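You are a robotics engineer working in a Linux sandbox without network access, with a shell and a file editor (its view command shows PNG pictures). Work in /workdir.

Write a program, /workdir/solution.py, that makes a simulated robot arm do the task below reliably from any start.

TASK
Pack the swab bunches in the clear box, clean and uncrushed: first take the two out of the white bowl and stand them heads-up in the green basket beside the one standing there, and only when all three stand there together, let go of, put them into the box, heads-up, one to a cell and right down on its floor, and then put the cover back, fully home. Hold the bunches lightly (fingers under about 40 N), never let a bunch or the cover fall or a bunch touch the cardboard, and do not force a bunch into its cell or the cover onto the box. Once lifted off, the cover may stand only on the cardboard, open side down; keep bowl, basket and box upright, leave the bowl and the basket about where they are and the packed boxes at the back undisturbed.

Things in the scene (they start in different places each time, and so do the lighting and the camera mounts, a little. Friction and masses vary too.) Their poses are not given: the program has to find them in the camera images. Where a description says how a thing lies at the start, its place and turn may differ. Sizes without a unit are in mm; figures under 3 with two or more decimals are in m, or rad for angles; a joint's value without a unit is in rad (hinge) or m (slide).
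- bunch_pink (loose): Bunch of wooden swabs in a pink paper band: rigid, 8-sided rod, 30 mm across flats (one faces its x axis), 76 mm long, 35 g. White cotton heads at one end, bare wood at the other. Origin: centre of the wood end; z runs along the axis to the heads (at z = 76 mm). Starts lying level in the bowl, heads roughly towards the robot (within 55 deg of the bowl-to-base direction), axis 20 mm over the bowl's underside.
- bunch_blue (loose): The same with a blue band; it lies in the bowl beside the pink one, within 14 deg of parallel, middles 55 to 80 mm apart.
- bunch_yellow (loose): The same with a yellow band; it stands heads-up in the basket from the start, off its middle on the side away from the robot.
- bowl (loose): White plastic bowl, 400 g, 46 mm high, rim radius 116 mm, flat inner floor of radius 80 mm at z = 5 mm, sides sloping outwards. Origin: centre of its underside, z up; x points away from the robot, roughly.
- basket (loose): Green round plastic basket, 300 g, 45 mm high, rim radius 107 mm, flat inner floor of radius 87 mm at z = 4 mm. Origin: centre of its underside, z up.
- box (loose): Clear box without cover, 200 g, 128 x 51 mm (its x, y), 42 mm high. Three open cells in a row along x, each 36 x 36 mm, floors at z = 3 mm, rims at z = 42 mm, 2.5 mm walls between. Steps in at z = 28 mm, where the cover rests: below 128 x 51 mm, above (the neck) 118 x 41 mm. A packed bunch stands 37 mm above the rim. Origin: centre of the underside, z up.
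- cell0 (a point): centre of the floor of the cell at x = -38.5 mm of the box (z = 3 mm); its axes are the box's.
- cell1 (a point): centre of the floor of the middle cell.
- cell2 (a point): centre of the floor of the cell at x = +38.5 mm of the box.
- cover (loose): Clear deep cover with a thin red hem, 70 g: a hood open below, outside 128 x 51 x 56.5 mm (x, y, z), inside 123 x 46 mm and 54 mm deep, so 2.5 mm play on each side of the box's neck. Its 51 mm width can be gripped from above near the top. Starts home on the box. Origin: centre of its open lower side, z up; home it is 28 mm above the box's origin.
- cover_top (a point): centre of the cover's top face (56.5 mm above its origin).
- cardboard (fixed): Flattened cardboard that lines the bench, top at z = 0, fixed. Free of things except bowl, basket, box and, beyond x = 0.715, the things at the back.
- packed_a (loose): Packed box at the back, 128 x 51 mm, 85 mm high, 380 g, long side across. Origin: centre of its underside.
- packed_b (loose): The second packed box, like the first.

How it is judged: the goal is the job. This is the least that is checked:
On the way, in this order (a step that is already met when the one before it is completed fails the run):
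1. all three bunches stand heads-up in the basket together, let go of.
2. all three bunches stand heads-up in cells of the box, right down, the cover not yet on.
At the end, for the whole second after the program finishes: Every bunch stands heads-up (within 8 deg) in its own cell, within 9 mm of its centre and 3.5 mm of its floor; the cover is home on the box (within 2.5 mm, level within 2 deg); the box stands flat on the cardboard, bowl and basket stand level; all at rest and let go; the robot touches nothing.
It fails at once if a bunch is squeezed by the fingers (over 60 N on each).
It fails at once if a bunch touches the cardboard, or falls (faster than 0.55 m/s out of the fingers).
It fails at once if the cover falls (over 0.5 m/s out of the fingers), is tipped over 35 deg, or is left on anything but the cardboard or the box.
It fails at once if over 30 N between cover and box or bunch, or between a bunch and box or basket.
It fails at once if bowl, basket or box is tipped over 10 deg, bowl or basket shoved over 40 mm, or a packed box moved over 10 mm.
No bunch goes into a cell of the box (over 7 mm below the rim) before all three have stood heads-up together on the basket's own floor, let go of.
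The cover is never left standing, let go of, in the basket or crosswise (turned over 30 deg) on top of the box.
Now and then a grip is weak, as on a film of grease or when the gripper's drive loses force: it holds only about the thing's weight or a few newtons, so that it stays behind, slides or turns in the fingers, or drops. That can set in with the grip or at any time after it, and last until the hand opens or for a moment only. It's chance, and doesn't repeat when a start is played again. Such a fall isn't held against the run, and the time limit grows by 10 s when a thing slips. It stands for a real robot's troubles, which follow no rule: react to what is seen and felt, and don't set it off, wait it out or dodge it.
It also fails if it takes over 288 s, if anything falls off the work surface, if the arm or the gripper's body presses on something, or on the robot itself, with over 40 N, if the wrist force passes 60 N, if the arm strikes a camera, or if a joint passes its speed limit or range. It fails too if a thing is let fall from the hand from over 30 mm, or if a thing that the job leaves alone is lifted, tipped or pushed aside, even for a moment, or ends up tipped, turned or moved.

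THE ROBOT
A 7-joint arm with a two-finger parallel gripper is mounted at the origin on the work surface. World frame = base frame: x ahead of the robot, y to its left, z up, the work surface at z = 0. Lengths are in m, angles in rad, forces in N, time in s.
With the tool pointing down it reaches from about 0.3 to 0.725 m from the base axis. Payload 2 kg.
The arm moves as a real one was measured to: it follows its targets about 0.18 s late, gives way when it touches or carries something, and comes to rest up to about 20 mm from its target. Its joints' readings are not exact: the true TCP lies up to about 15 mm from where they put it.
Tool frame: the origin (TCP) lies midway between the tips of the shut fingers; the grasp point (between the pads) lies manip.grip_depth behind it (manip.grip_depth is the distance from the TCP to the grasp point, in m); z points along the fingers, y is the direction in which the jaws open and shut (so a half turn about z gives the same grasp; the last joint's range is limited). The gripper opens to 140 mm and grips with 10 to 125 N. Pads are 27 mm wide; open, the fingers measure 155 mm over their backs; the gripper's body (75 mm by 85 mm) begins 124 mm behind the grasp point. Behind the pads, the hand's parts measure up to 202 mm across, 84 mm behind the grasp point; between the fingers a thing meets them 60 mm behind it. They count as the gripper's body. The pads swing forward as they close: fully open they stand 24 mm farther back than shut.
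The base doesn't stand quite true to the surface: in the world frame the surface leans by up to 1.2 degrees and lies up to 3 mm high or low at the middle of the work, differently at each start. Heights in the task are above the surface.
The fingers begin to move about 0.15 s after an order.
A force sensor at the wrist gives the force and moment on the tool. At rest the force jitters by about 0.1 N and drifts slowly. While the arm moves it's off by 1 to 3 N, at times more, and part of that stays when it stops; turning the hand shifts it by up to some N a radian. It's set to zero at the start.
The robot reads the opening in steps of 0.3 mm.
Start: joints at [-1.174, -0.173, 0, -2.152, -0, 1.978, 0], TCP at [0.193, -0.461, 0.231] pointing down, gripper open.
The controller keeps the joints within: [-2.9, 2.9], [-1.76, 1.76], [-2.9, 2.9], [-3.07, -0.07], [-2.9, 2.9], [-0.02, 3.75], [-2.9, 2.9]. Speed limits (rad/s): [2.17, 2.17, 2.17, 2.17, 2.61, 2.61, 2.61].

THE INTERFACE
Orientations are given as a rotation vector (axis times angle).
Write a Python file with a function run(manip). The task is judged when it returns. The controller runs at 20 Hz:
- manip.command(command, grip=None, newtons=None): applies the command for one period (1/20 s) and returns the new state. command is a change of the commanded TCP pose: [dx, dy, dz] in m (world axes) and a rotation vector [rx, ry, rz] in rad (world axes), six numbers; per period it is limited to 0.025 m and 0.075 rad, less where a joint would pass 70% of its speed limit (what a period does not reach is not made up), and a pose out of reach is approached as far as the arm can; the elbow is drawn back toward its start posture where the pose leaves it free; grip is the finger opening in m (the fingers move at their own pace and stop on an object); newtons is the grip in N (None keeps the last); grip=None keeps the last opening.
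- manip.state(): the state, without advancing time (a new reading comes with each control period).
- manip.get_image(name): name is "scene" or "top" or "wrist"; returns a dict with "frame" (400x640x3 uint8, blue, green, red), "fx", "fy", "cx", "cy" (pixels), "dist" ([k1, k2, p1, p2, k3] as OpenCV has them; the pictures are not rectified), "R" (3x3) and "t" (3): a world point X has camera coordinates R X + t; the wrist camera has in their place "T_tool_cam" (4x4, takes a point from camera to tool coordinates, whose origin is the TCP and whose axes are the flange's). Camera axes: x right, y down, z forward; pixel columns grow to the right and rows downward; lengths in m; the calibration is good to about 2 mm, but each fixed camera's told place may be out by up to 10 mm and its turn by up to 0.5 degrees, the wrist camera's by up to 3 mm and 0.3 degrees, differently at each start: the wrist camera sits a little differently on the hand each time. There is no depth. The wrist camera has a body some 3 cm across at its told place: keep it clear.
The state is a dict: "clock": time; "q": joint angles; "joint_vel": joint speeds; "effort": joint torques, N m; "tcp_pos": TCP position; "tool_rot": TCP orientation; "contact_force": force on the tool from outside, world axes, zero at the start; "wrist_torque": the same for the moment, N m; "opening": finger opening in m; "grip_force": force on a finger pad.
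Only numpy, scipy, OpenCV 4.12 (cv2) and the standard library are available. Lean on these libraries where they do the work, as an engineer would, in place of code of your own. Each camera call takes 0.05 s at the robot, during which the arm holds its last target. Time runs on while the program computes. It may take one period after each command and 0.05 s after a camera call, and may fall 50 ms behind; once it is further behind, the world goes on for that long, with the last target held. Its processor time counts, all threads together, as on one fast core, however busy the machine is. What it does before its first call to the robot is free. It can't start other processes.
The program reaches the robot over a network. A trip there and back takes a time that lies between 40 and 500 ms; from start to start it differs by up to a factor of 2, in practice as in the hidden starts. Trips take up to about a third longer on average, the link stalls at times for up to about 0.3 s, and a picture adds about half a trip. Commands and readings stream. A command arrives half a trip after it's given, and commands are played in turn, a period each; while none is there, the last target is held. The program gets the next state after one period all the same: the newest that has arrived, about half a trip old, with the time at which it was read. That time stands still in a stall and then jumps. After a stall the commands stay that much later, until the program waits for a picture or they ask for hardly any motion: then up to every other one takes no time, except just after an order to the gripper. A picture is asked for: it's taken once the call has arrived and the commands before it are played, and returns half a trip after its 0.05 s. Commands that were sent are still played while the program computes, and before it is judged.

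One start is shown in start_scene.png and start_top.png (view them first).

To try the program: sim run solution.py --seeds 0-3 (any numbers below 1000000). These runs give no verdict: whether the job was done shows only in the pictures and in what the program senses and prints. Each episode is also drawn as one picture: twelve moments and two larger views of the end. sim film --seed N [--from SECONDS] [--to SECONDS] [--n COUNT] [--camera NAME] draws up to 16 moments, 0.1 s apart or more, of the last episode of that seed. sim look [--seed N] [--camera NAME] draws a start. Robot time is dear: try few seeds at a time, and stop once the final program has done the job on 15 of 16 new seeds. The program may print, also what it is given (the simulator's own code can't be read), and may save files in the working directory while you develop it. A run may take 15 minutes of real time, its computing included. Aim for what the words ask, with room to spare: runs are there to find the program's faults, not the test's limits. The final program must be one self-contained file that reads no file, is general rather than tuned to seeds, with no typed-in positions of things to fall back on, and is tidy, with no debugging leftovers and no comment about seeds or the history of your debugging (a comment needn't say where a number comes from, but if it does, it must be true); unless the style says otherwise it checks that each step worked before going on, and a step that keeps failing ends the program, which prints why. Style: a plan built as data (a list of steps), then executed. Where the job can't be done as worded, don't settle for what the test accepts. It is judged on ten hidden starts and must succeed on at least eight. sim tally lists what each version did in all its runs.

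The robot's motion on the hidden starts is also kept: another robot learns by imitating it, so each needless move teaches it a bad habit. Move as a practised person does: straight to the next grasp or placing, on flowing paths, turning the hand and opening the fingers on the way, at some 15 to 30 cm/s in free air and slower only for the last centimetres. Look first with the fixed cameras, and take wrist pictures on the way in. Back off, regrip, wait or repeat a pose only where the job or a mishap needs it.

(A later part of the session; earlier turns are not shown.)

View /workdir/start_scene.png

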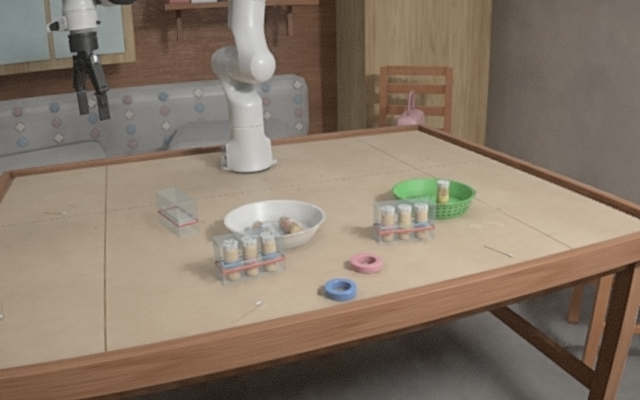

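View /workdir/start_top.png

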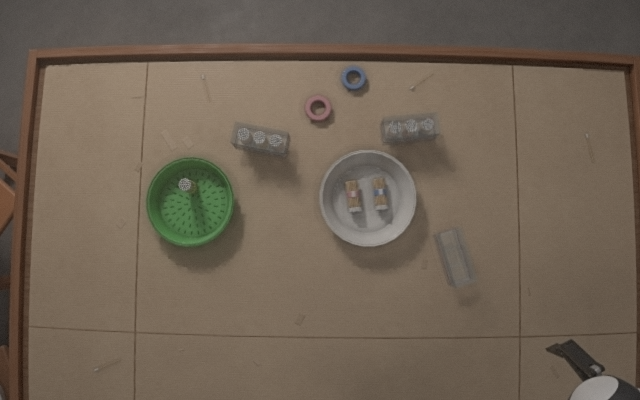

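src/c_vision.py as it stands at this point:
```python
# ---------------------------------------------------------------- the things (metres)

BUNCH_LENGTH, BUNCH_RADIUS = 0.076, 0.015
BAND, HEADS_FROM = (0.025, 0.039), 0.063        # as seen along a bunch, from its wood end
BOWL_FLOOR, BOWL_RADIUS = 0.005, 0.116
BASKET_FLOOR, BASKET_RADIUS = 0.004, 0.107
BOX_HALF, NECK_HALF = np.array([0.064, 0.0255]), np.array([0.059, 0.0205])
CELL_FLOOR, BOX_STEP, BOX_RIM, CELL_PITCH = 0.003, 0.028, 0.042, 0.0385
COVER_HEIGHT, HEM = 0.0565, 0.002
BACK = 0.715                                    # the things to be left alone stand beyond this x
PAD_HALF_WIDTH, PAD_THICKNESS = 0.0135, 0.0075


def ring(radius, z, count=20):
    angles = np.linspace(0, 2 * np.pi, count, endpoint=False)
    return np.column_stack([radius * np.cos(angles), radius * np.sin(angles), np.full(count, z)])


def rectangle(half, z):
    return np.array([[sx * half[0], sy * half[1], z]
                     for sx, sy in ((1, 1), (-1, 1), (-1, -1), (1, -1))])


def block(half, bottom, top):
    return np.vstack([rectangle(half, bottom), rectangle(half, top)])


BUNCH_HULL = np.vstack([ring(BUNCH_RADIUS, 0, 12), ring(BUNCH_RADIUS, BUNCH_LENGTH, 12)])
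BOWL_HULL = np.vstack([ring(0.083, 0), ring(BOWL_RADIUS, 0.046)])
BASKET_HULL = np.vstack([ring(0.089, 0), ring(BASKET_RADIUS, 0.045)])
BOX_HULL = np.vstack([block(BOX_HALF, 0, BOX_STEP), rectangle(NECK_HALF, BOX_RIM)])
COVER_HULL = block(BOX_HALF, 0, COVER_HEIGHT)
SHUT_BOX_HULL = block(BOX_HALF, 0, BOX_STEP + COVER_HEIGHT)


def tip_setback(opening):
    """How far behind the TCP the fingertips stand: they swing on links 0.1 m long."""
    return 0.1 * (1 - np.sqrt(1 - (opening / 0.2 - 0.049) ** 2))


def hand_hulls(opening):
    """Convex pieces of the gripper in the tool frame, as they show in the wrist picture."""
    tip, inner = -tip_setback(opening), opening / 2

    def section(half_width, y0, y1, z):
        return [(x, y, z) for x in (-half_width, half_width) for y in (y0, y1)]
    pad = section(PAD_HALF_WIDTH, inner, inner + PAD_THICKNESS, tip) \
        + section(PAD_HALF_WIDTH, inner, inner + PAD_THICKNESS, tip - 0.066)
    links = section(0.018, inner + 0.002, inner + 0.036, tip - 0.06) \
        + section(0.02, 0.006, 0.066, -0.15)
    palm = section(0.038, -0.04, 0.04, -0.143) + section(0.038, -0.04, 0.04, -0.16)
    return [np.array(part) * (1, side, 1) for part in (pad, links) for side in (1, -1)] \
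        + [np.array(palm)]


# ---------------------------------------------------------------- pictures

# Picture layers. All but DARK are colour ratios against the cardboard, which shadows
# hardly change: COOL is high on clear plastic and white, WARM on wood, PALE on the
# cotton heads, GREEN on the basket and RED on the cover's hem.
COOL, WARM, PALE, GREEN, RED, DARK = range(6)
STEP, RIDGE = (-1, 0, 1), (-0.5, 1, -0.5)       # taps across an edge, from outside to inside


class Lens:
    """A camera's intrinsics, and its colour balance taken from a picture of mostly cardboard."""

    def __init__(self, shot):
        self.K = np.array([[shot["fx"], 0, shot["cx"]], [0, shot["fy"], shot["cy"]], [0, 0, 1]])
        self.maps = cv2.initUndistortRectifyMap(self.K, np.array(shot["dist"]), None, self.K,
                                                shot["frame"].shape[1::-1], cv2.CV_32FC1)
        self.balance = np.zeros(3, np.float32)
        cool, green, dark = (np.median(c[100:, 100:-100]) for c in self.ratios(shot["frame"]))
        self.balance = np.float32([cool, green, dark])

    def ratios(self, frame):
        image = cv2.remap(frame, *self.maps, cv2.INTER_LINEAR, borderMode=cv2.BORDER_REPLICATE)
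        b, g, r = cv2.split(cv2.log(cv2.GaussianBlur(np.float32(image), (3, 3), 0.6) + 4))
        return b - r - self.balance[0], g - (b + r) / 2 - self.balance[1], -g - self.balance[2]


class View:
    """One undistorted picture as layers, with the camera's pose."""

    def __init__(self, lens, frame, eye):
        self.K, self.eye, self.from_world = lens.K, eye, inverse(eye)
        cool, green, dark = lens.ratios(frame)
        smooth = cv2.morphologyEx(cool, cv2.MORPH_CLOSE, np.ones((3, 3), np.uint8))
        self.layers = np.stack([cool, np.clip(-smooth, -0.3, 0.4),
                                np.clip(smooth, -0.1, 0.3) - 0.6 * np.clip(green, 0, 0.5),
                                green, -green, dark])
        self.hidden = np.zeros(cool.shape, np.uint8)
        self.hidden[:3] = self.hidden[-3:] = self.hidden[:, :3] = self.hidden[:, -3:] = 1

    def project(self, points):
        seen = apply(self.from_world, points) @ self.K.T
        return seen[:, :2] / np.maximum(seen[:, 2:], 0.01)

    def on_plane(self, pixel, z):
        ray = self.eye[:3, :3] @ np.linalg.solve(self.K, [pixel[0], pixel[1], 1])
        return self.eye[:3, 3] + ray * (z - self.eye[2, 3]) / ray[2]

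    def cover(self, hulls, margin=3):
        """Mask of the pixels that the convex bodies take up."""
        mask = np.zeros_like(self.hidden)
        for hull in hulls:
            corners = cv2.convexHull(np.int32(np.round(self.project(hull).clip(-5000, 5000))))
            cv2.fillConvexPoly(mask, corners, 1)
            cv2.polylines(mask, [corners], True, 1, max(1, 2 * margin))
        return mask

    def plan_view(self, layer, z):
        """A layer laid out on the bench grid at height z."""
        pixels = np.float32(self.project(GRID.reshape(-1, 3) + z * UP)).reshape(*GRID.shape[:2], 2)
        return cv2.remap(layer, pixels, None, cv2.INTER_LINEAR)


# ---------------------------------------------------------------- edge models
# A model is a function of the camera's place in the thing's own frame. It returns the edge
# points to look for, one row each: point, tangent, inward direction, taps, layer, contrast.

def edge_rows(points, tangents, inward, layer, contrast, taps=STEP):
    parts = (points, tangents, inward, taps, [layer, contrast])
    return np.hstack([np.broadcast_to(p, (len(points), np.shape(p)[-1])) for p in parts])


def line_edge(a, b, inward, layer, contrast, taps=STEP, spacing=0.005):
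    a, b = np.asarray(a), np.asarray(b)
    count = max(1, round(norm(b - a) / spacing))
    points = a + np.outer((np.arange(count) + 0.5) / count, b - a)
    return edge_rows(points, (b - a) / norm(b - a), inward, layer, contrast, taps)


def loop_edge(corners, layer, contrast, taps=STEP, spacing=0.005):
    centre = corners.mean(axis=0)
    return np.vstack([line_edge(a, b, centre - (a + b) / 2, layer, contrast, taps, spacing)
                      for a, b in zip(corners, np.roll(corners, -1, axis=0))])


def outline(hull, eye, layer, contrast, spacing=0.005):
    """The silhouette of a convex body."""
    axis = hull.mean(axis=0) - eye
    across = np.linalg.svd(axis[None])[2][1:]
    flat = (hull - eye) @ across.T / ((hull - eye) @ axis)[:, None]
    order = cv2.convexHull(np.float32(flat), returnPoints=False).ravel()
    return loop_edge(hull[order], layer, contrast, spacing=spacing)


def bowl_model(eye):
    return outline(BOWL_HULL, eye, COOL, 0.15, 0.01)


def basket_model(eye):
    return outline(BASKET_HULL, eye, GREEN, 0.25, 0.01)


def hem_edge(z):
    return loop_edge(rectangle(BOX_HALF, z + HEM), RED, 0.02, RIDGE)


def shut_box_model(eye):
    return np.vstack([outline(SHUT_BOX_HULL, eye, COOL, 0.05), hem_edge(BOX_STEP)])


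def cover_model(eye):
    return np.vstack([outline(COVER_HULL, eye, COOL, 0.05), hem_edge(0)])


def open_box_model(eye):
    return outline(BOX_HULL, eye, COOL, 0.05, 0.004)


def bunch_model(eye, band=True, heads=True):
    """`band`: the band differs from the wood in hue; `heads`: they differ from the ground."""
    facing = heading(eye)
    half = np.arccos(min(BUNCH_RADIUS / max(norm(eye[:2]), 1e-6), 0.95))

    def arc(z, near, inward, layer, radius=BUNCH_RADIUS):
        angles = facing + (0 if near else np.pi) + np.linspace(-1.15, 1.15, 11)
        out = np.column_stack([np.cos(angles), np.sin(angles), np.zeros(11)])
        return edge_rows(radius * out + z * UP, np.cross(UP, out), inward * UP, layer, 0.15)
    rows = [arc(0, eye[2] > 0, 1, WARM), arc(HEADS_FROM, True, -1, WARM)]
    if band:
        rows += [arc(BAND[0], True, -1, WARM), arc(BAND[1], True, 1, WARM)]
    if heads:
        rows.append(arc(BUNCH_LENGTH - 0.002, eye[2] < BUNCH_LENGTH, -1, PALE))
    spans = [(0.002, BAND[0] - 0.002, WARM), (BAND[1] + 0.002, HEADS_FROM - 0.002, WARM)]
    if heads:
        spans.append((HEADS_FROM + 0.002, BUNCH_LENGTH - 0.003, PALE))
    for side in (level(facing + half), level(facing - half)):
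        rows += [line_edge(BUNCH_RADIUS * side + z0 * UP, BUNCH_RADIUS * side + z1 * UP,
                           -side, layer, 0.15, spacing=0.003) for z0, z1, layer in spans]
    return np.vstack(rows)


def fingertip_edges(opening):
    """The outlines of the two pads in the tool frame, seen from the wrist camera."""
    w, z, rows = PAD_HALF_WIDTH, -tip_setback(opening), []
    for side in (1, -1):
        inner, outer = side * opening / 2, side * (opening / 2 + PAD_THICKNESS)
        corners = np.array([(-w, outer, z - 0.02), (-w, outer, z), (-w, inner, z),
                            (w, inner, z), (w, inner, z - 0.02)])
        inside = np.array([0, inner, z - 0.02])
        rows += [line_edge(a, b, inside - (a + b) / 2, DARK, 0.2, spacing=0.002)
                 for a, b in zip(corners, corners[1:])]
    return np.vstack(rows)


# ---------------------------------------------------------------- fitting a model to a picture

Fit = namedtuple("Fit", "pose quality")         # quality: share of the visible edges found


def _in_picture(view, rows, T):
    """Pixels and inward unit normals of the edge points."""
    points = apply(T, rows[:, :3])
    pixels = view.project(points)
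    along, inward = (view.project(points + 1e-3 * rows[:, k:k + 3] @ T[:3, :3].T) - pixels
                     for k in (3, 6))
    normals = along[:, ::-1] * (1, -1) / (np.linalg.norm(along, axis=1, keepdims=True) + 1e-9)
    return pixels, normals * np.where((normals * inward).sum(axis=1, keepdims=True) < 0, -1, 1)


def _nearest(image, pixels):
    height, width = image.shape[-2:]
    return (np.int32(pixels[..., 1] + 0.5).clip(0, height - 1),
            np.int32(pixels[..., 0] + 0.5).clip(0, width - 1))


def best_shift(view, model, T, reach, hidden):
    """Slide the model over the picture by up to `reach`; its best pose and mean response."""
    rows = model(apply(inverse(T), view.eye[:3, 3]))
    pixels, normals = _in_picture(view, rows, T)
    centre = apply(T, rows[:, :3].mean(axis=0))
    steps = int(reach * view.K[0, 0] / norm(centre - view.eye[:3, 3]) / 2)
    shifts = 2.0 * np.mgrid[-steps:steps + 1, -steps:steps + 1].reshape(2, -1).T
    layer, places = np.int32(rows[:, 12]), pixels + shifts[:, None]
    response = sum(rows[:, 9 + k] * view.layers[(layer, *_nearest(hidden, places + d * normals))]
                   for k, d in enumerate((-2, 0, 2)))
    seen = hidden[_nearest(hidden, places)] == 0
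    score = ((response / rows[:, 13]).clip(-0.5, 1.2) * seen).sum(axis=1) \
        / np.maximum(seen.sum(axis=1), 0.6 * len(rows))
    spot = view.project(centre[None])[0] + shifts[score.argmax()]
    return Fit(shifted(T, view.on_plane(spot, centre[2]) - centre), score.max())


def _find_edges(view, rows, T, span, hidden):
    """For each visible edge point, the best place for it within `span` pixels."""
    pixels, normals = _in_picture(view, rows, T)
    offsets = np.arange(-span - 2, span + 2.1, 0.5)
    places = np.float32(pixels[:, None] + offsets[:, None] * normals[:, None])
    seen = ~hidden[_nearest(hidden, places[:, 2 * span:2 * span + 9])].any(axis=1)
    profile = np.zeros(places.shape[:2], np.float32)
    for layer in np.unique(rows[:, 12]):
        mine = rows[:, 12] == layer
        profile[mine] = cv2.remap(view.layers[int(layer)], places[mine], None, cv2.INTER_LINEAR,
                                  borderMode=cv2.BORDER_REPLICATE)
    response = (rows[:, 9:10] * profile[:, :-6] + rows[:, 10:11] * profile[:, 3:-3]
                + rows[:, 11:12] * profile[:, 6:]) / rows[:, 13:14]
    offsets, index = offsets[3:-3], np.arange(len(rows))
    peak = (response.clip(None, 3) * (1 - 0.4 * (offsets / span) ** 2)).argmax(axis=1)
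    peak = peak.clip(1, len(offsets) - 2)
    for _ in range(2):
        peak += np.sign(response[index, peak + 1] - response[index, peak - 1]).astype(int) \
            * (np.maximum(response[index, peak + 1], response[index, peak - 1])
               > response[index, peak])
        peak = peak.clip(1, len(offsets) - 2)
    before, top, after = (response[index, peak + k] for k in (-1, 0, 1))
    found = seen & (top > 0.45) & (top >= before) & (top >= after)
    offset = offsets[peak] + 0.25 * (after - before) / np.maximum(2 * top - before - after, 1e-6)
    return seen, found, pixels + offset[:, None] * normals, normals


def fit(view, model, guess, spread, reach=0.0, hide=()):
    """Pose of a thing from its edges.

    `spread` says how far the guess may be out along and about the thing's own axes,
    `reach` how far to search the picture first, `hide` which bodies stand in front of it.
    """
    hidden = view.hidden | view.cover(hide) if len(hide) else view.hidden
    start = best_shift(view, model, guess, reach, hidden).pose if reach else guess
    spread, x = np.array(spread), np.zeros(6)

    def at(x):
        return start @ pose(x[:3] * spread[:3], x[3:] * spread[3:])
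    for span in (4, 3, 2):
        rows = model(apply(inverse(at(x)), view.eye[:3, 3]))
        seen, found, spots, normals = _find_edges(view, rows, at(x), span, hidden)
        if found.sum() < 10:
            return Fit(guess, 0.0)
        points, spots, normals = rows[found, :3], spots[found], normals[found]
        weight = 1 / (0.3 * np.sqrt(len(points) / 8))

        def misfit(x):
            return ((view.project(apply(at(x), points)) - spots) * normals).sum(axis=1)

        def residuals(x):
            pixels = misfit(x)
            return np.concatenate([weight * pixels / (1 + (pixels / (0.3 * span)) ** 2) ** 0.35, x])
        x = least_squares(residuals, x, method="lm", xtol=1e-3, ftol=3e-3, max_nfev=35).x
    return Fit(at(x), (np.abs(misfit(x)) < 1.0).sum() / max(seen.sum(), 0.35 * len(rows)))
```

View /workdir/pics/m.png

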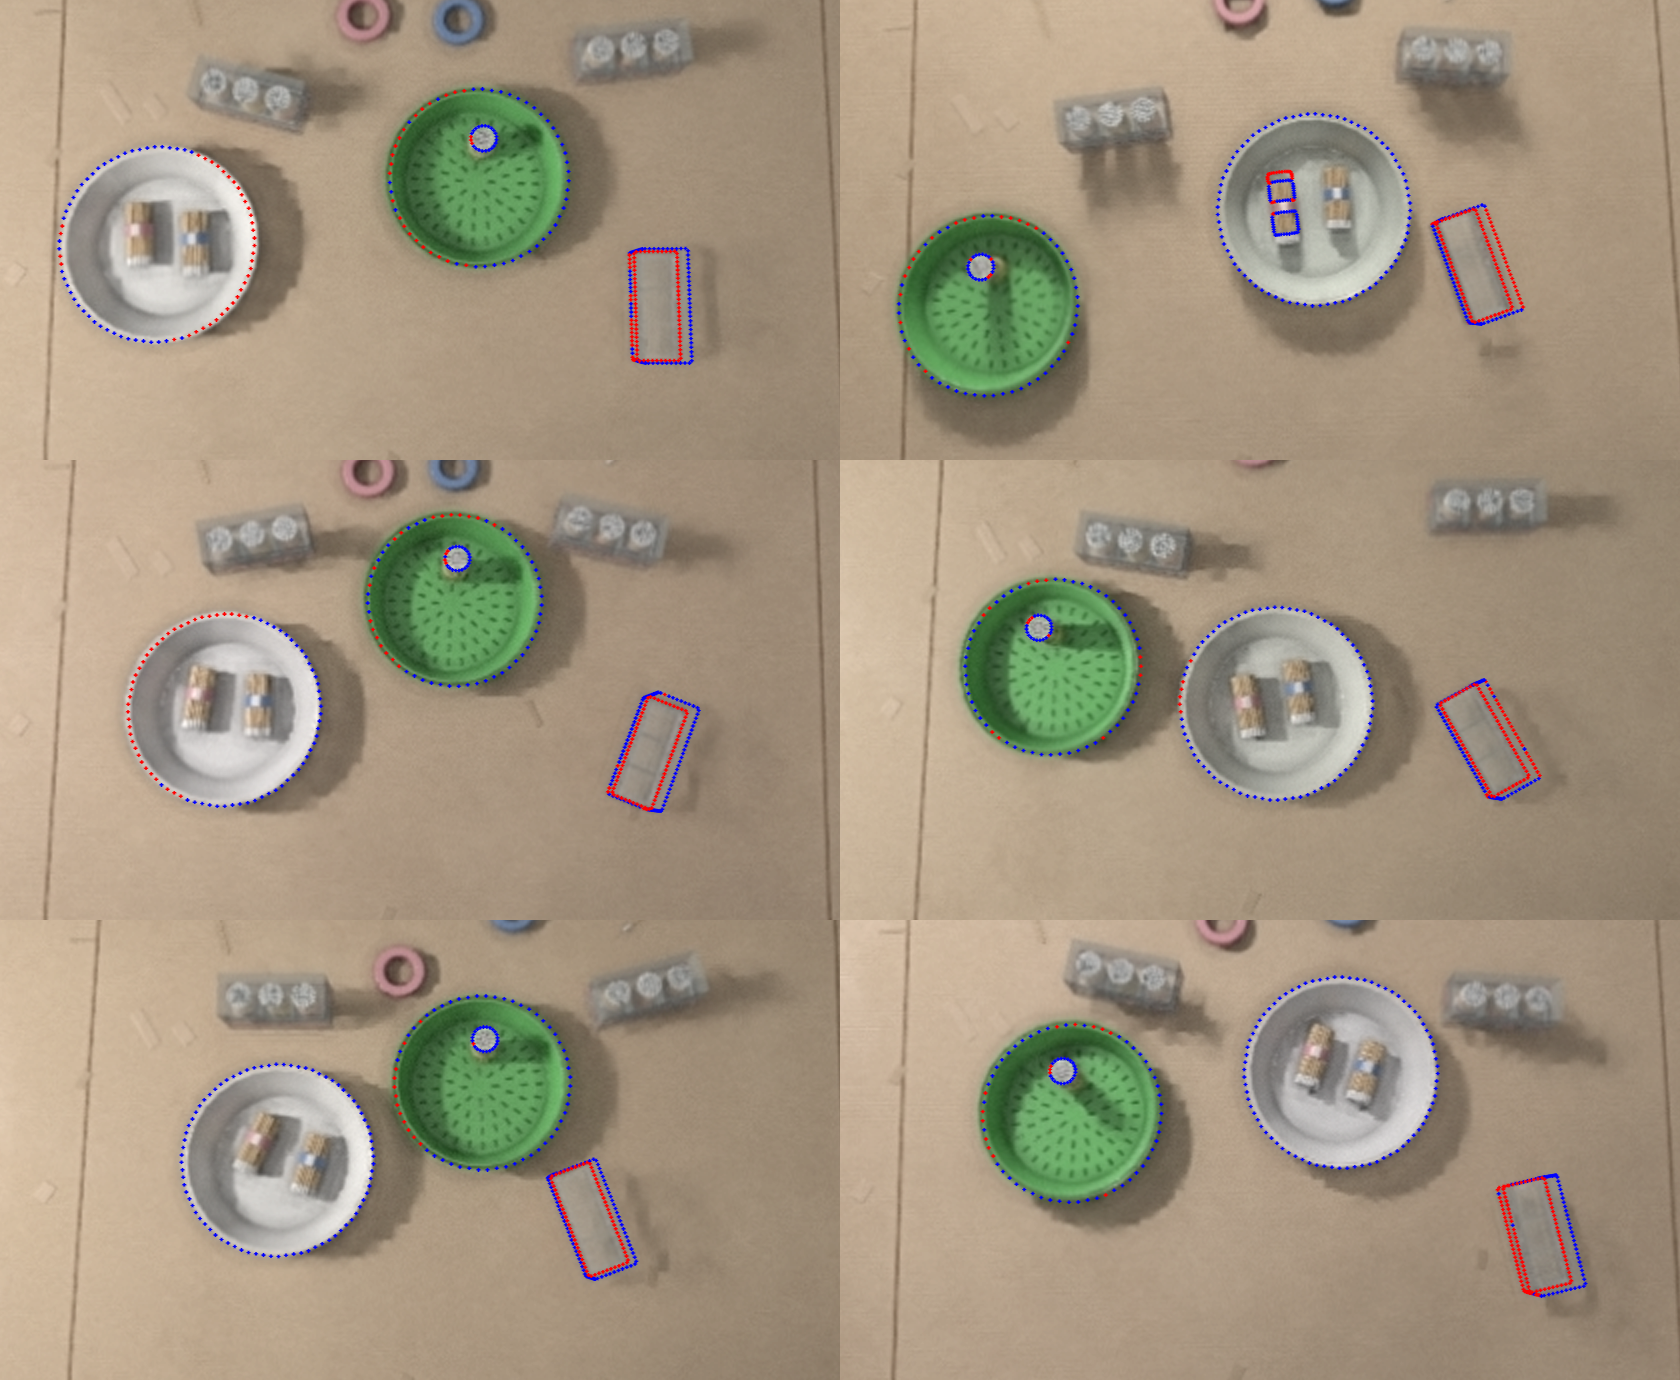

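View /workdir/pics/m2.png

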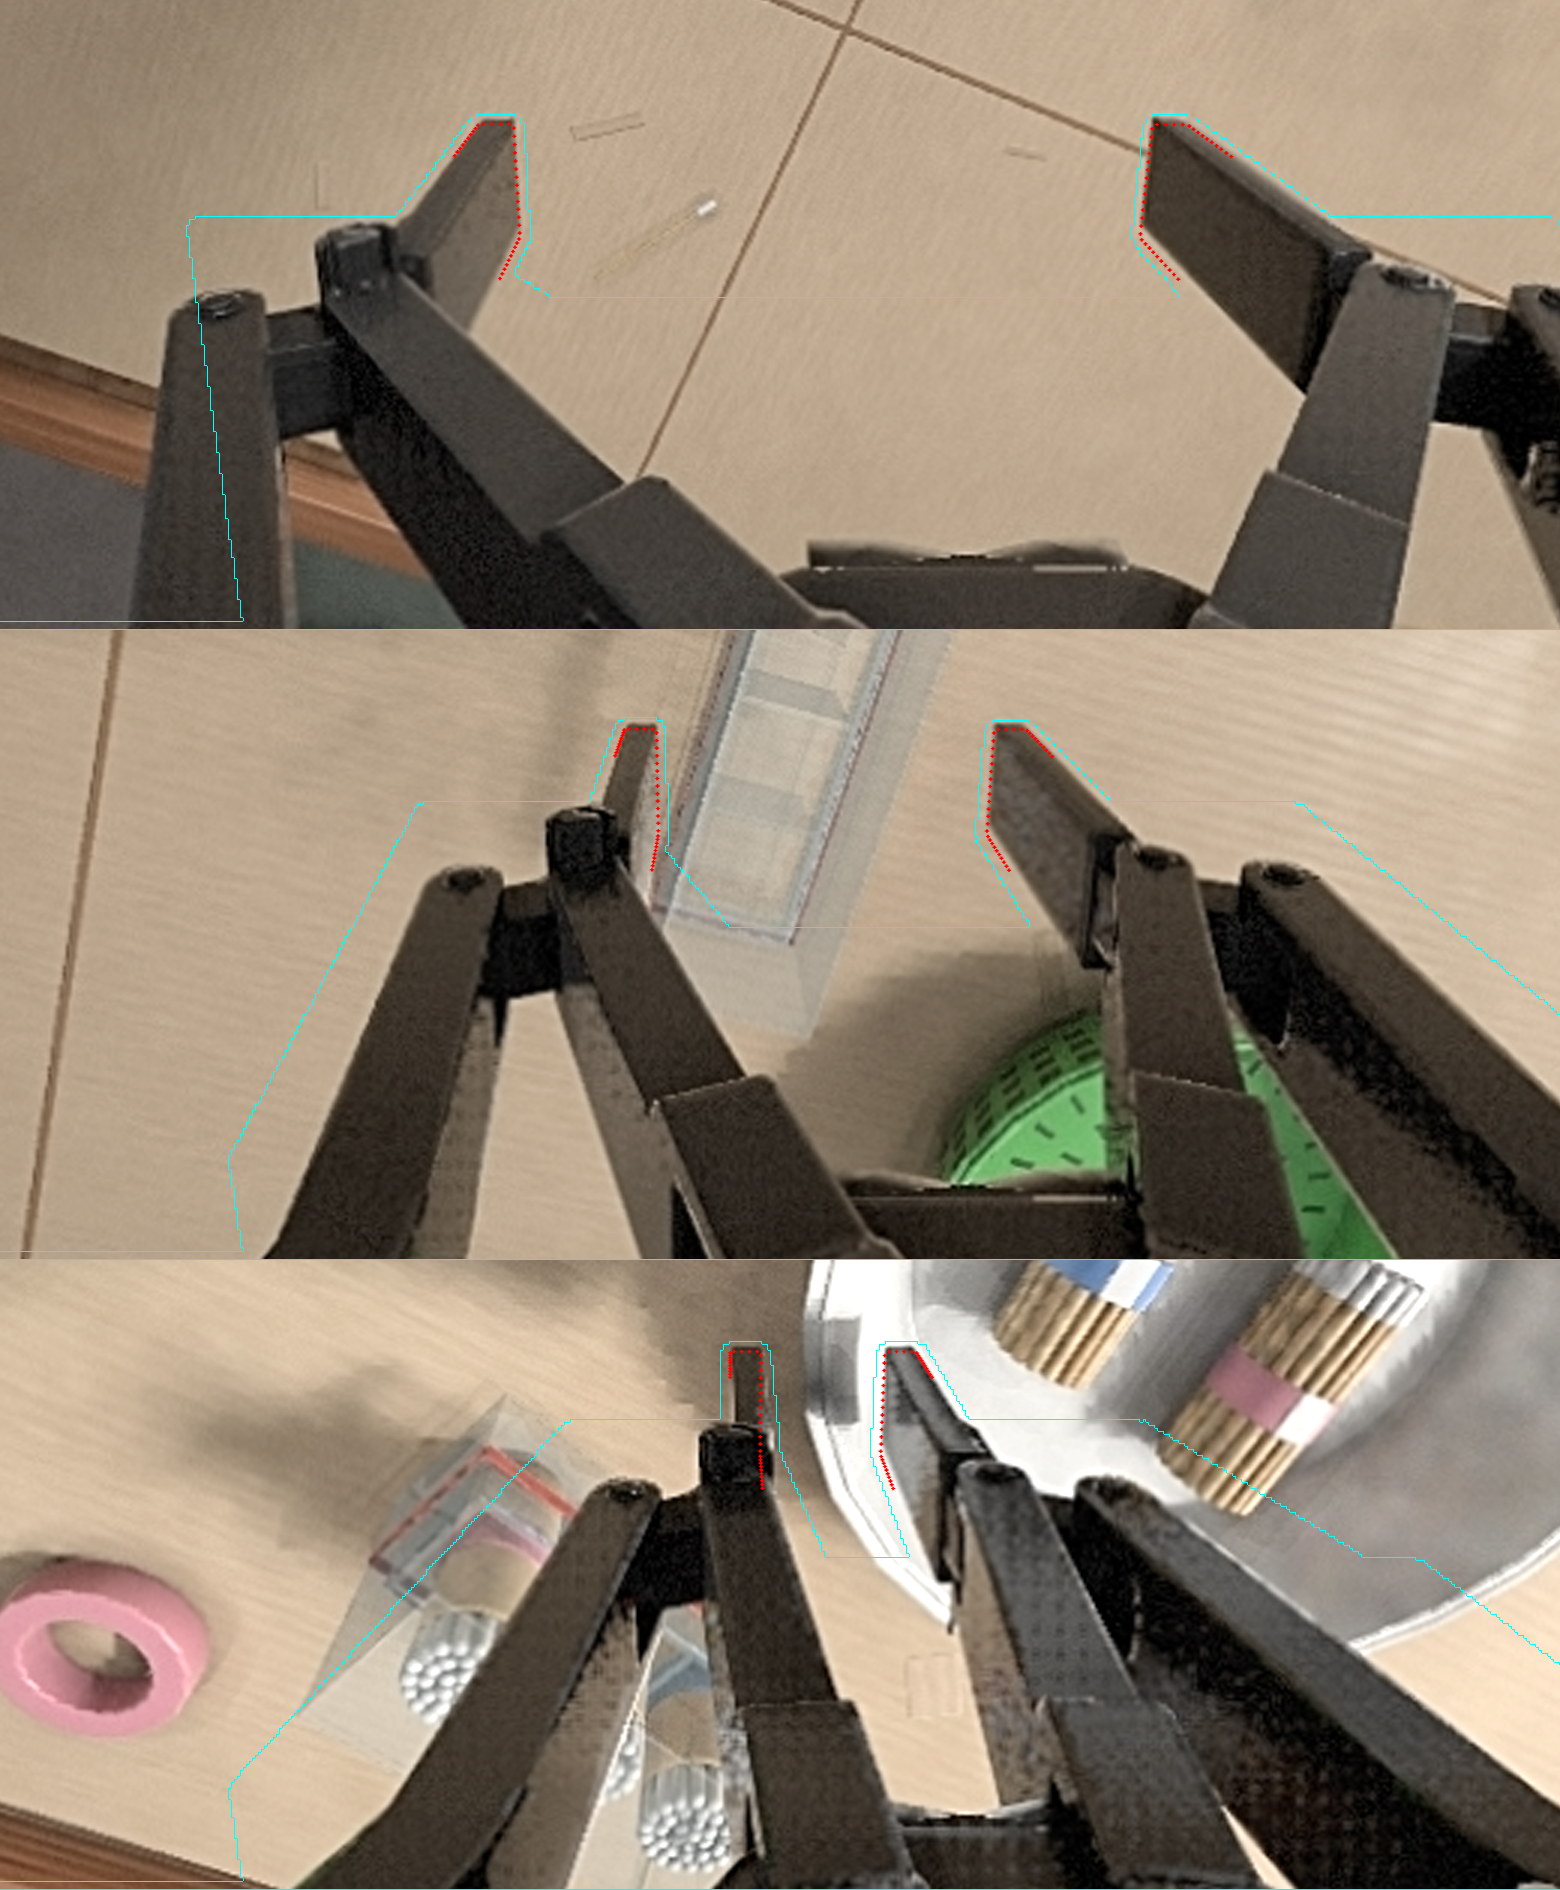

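```bash
cd /workdir; python3 - <<'E'
s=open('src/c_vision.py').read()
s=s.replace("""        self.balance = np.zeros(3, np.float32)
        cool, green, dark = (np.median(c[100:, 100:-100]) for c in self.ratios(shot["frame"]))
        self.balance = np.float32([cool, green, dark])
""","""        self.balance = np.ones(3, np.float32)
        self.balance = np.median(self.balanced(shot["frame"])[100:220, 100:-100], axis=(0, 1))
""").replace("""    def ratios(self, frame):""","""    def balanced(self, frame):""").replace("""        b, g, r = cv2.split(cv2.log(cv2.GaussianBlur(np.float32(image), (3, 3), 0.6) + 4))
        return b - r - self.balance[0], g - (b + r) / 2 - self.balance[1], -g - self.balance[2]
""","""        return (cv2.GaussianBlur(np.float32(image), (3, 3), 0.6) + 4) / self.balance
""").replace("""        cool, green, dark = lens.ratios(frame)
""","""        image = lens.balanced(frame)
        b, g, r = cv2.split(np.log(image))
        cool, green = b - r, g - (b + r) / 2
""").replace("green, -green, dark]","green, -green, -image[..., 1]]").replace("[100:220, 100:-100]","[100:330:2, 40:-40:2]")
s=s.replace("""    links = section(0.018, inner + 0.002, inner + 0.036, tip - 0.06) \\
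        + section(0.02, 0.006, 0.066, -0.15)
    palm = section(0.038, -0.04, 0.04, -0.143) + section(0.038, -0.04, 0.04, -0.16)
""","""    links = section(0.017, inner + 0.002, inner + 0.018, tip - 0.06) \\
        + section(0.013, inner + 0.002, inner + 0.042, tip - 0.07) \\
        + section(0.015, 0.006, 0.066, -0.16)
    palm = section(0.02, -0.04, 0.04, -0.152) + section(0.02, -0.04, 0.04, -0.18)
""").replace("DARK, 0.2,","DARK, 0.15,")
open('src/c_vision.py','w').write(s)
E
cat > t2.py <<'E'
exec(open('dev.py').read())
V=[]
for f in sorted(glob.glob('d/s*.pkl')):
    s,im=pickle.load(open(f,'rb'));L=Lens(im['wrist']);E=im['wrist']['T_tool_cam'];V.append((L,im['wrist']['frame'],View(L,im['wrist']['frame'],E)))
def edges(g):
    wn,wf,th,io,z,th2=g;rows=[]
    for side in (1,-1):
        inner,outer=side*(.07+io),side*(.07+io+th)
        c=np.array([(-wn,side*(.07+io+th2),z-.02),(-wn,outer,z),(-wn,inner,z),(wf,inner,z),(wf,inner,z-.02)]);inside=np.array([0,inner,z-.02])
        for (a,b),n in zip(zip(c,c[1:]),(8,3,11,8)):
            p=a+np.outer((np.arange(n)+1)/(n+1),b-a);rows.append(edge_rows(p,(b-a)/norm(b-a),inside-(a+b)/2,DARK,.15))
    r=np.vstack(rows);r[:,:3]-=E[:3,3];return r
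g=np.array([.012,.0135,.0075,0,-.024,.0075])
for it in range(6):
    rows=edges(g);M=[];F=[];Q=[]
    for L,fr,v in V:
        r=fit(v,lambda e:rows,pose(E[:3,3]),[.002]*3+[.003]*3,.006);seen,found,sp,n=_find_edges(v,rows,r.pose,3,v.hidden);M.append((r.pose,found,sp,n));F.append(twist(np.eye(4),r.pose@pose(-E[:3,3])));Q.append(r.quality)
    m=np.mean(F,0);print(g*1e3,m*1e3,np.std(F,0)*1e3,min(Q))
    v=V[0][2];C=pose(m[:3],m[3:])
    res=lambda g:np.concatenate([((v.project(apply(T@pose(-E[:3,3])@inverse(C)@pose(E[:3,3]),edges(g)[:,:3]))-sp)*n).sum(1)[f] for T,f,sp,n in M])
    g=least_squares(lambda g:np.r_[res(g),g[3]*3000],g,loss='soft_l1',f_scale=.5,x_scale=1e-3).x;print(np.std(res(g)))
sheet([overlay(L,fr,v,[(lambda e:rows,m[0])],c,6) for c in ((215,215,265,290),(445,215,495,290)) for (L,fr,v),m in zip(V[:5],M)],5)
E
timeout 300 python3 t2.py
```

View /workdir/pics/m.png

```text
[ 12.   13.5   7.5   0.  -24.    7.5] [-0.2637 -0.2332 -0.8181  0.3092 -0.0167  0.5608] [1.205  1.116  1.2599 0.3895 0.2397 0.577 ] 0.7333333333333333
0.3332446808687626
[ 12.6178  12.3495   6.5563  -0.3779 -25.9639   6.5588] [-0.0707 -0.0799  0.0735  0.8281 -0.0781  1.8909] [1.1504 1.106  1.2466 0.5887 0.221  1.3551] 0.95
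0.30061173872024893
[ 12.672   12.3272   6.5314  -0.3888 -26.0002   6.5281] [-0.0496 -0.0754  0.071   0.8512 -0.0366  1.8923] [1.1489 1.1059 1.2469 0.6212 0.2391 1.3652] 0.9333333333333333
0.30098164975343134
[ 12.6758  12.3239   6.5281  -0.3909 -25.9984   6.5253] [-0.0487 -0.0744  0.0623  0.8513 -0.0337  1.8865] [1.1489 1.1058 1.2476 0.6234 0.2398 1.3744] 0.9333333333333333
0.30201409169806614
[ 12.6764  12.3227   6.5267  -0.3912 -25.9991   6.5278] [-0.0488 -0.0746  0.0627  0.8523 -0.0362  1.8947] [1.1492 1.1058 1.2468 0.6219 0.238  1.3669] 0.9333333333333333
0.30155510558647
[ 12.6761  12.3249   6.5259  -0.3899 -25.9965   6.5248] [-0.0472 -0.0744  0.0612  0.8514 -0.0337  1.883 ] [1.149  1.1056 1.2472 0.6267 0.2423 1.3848] 0.95
0.3015283363092261
```

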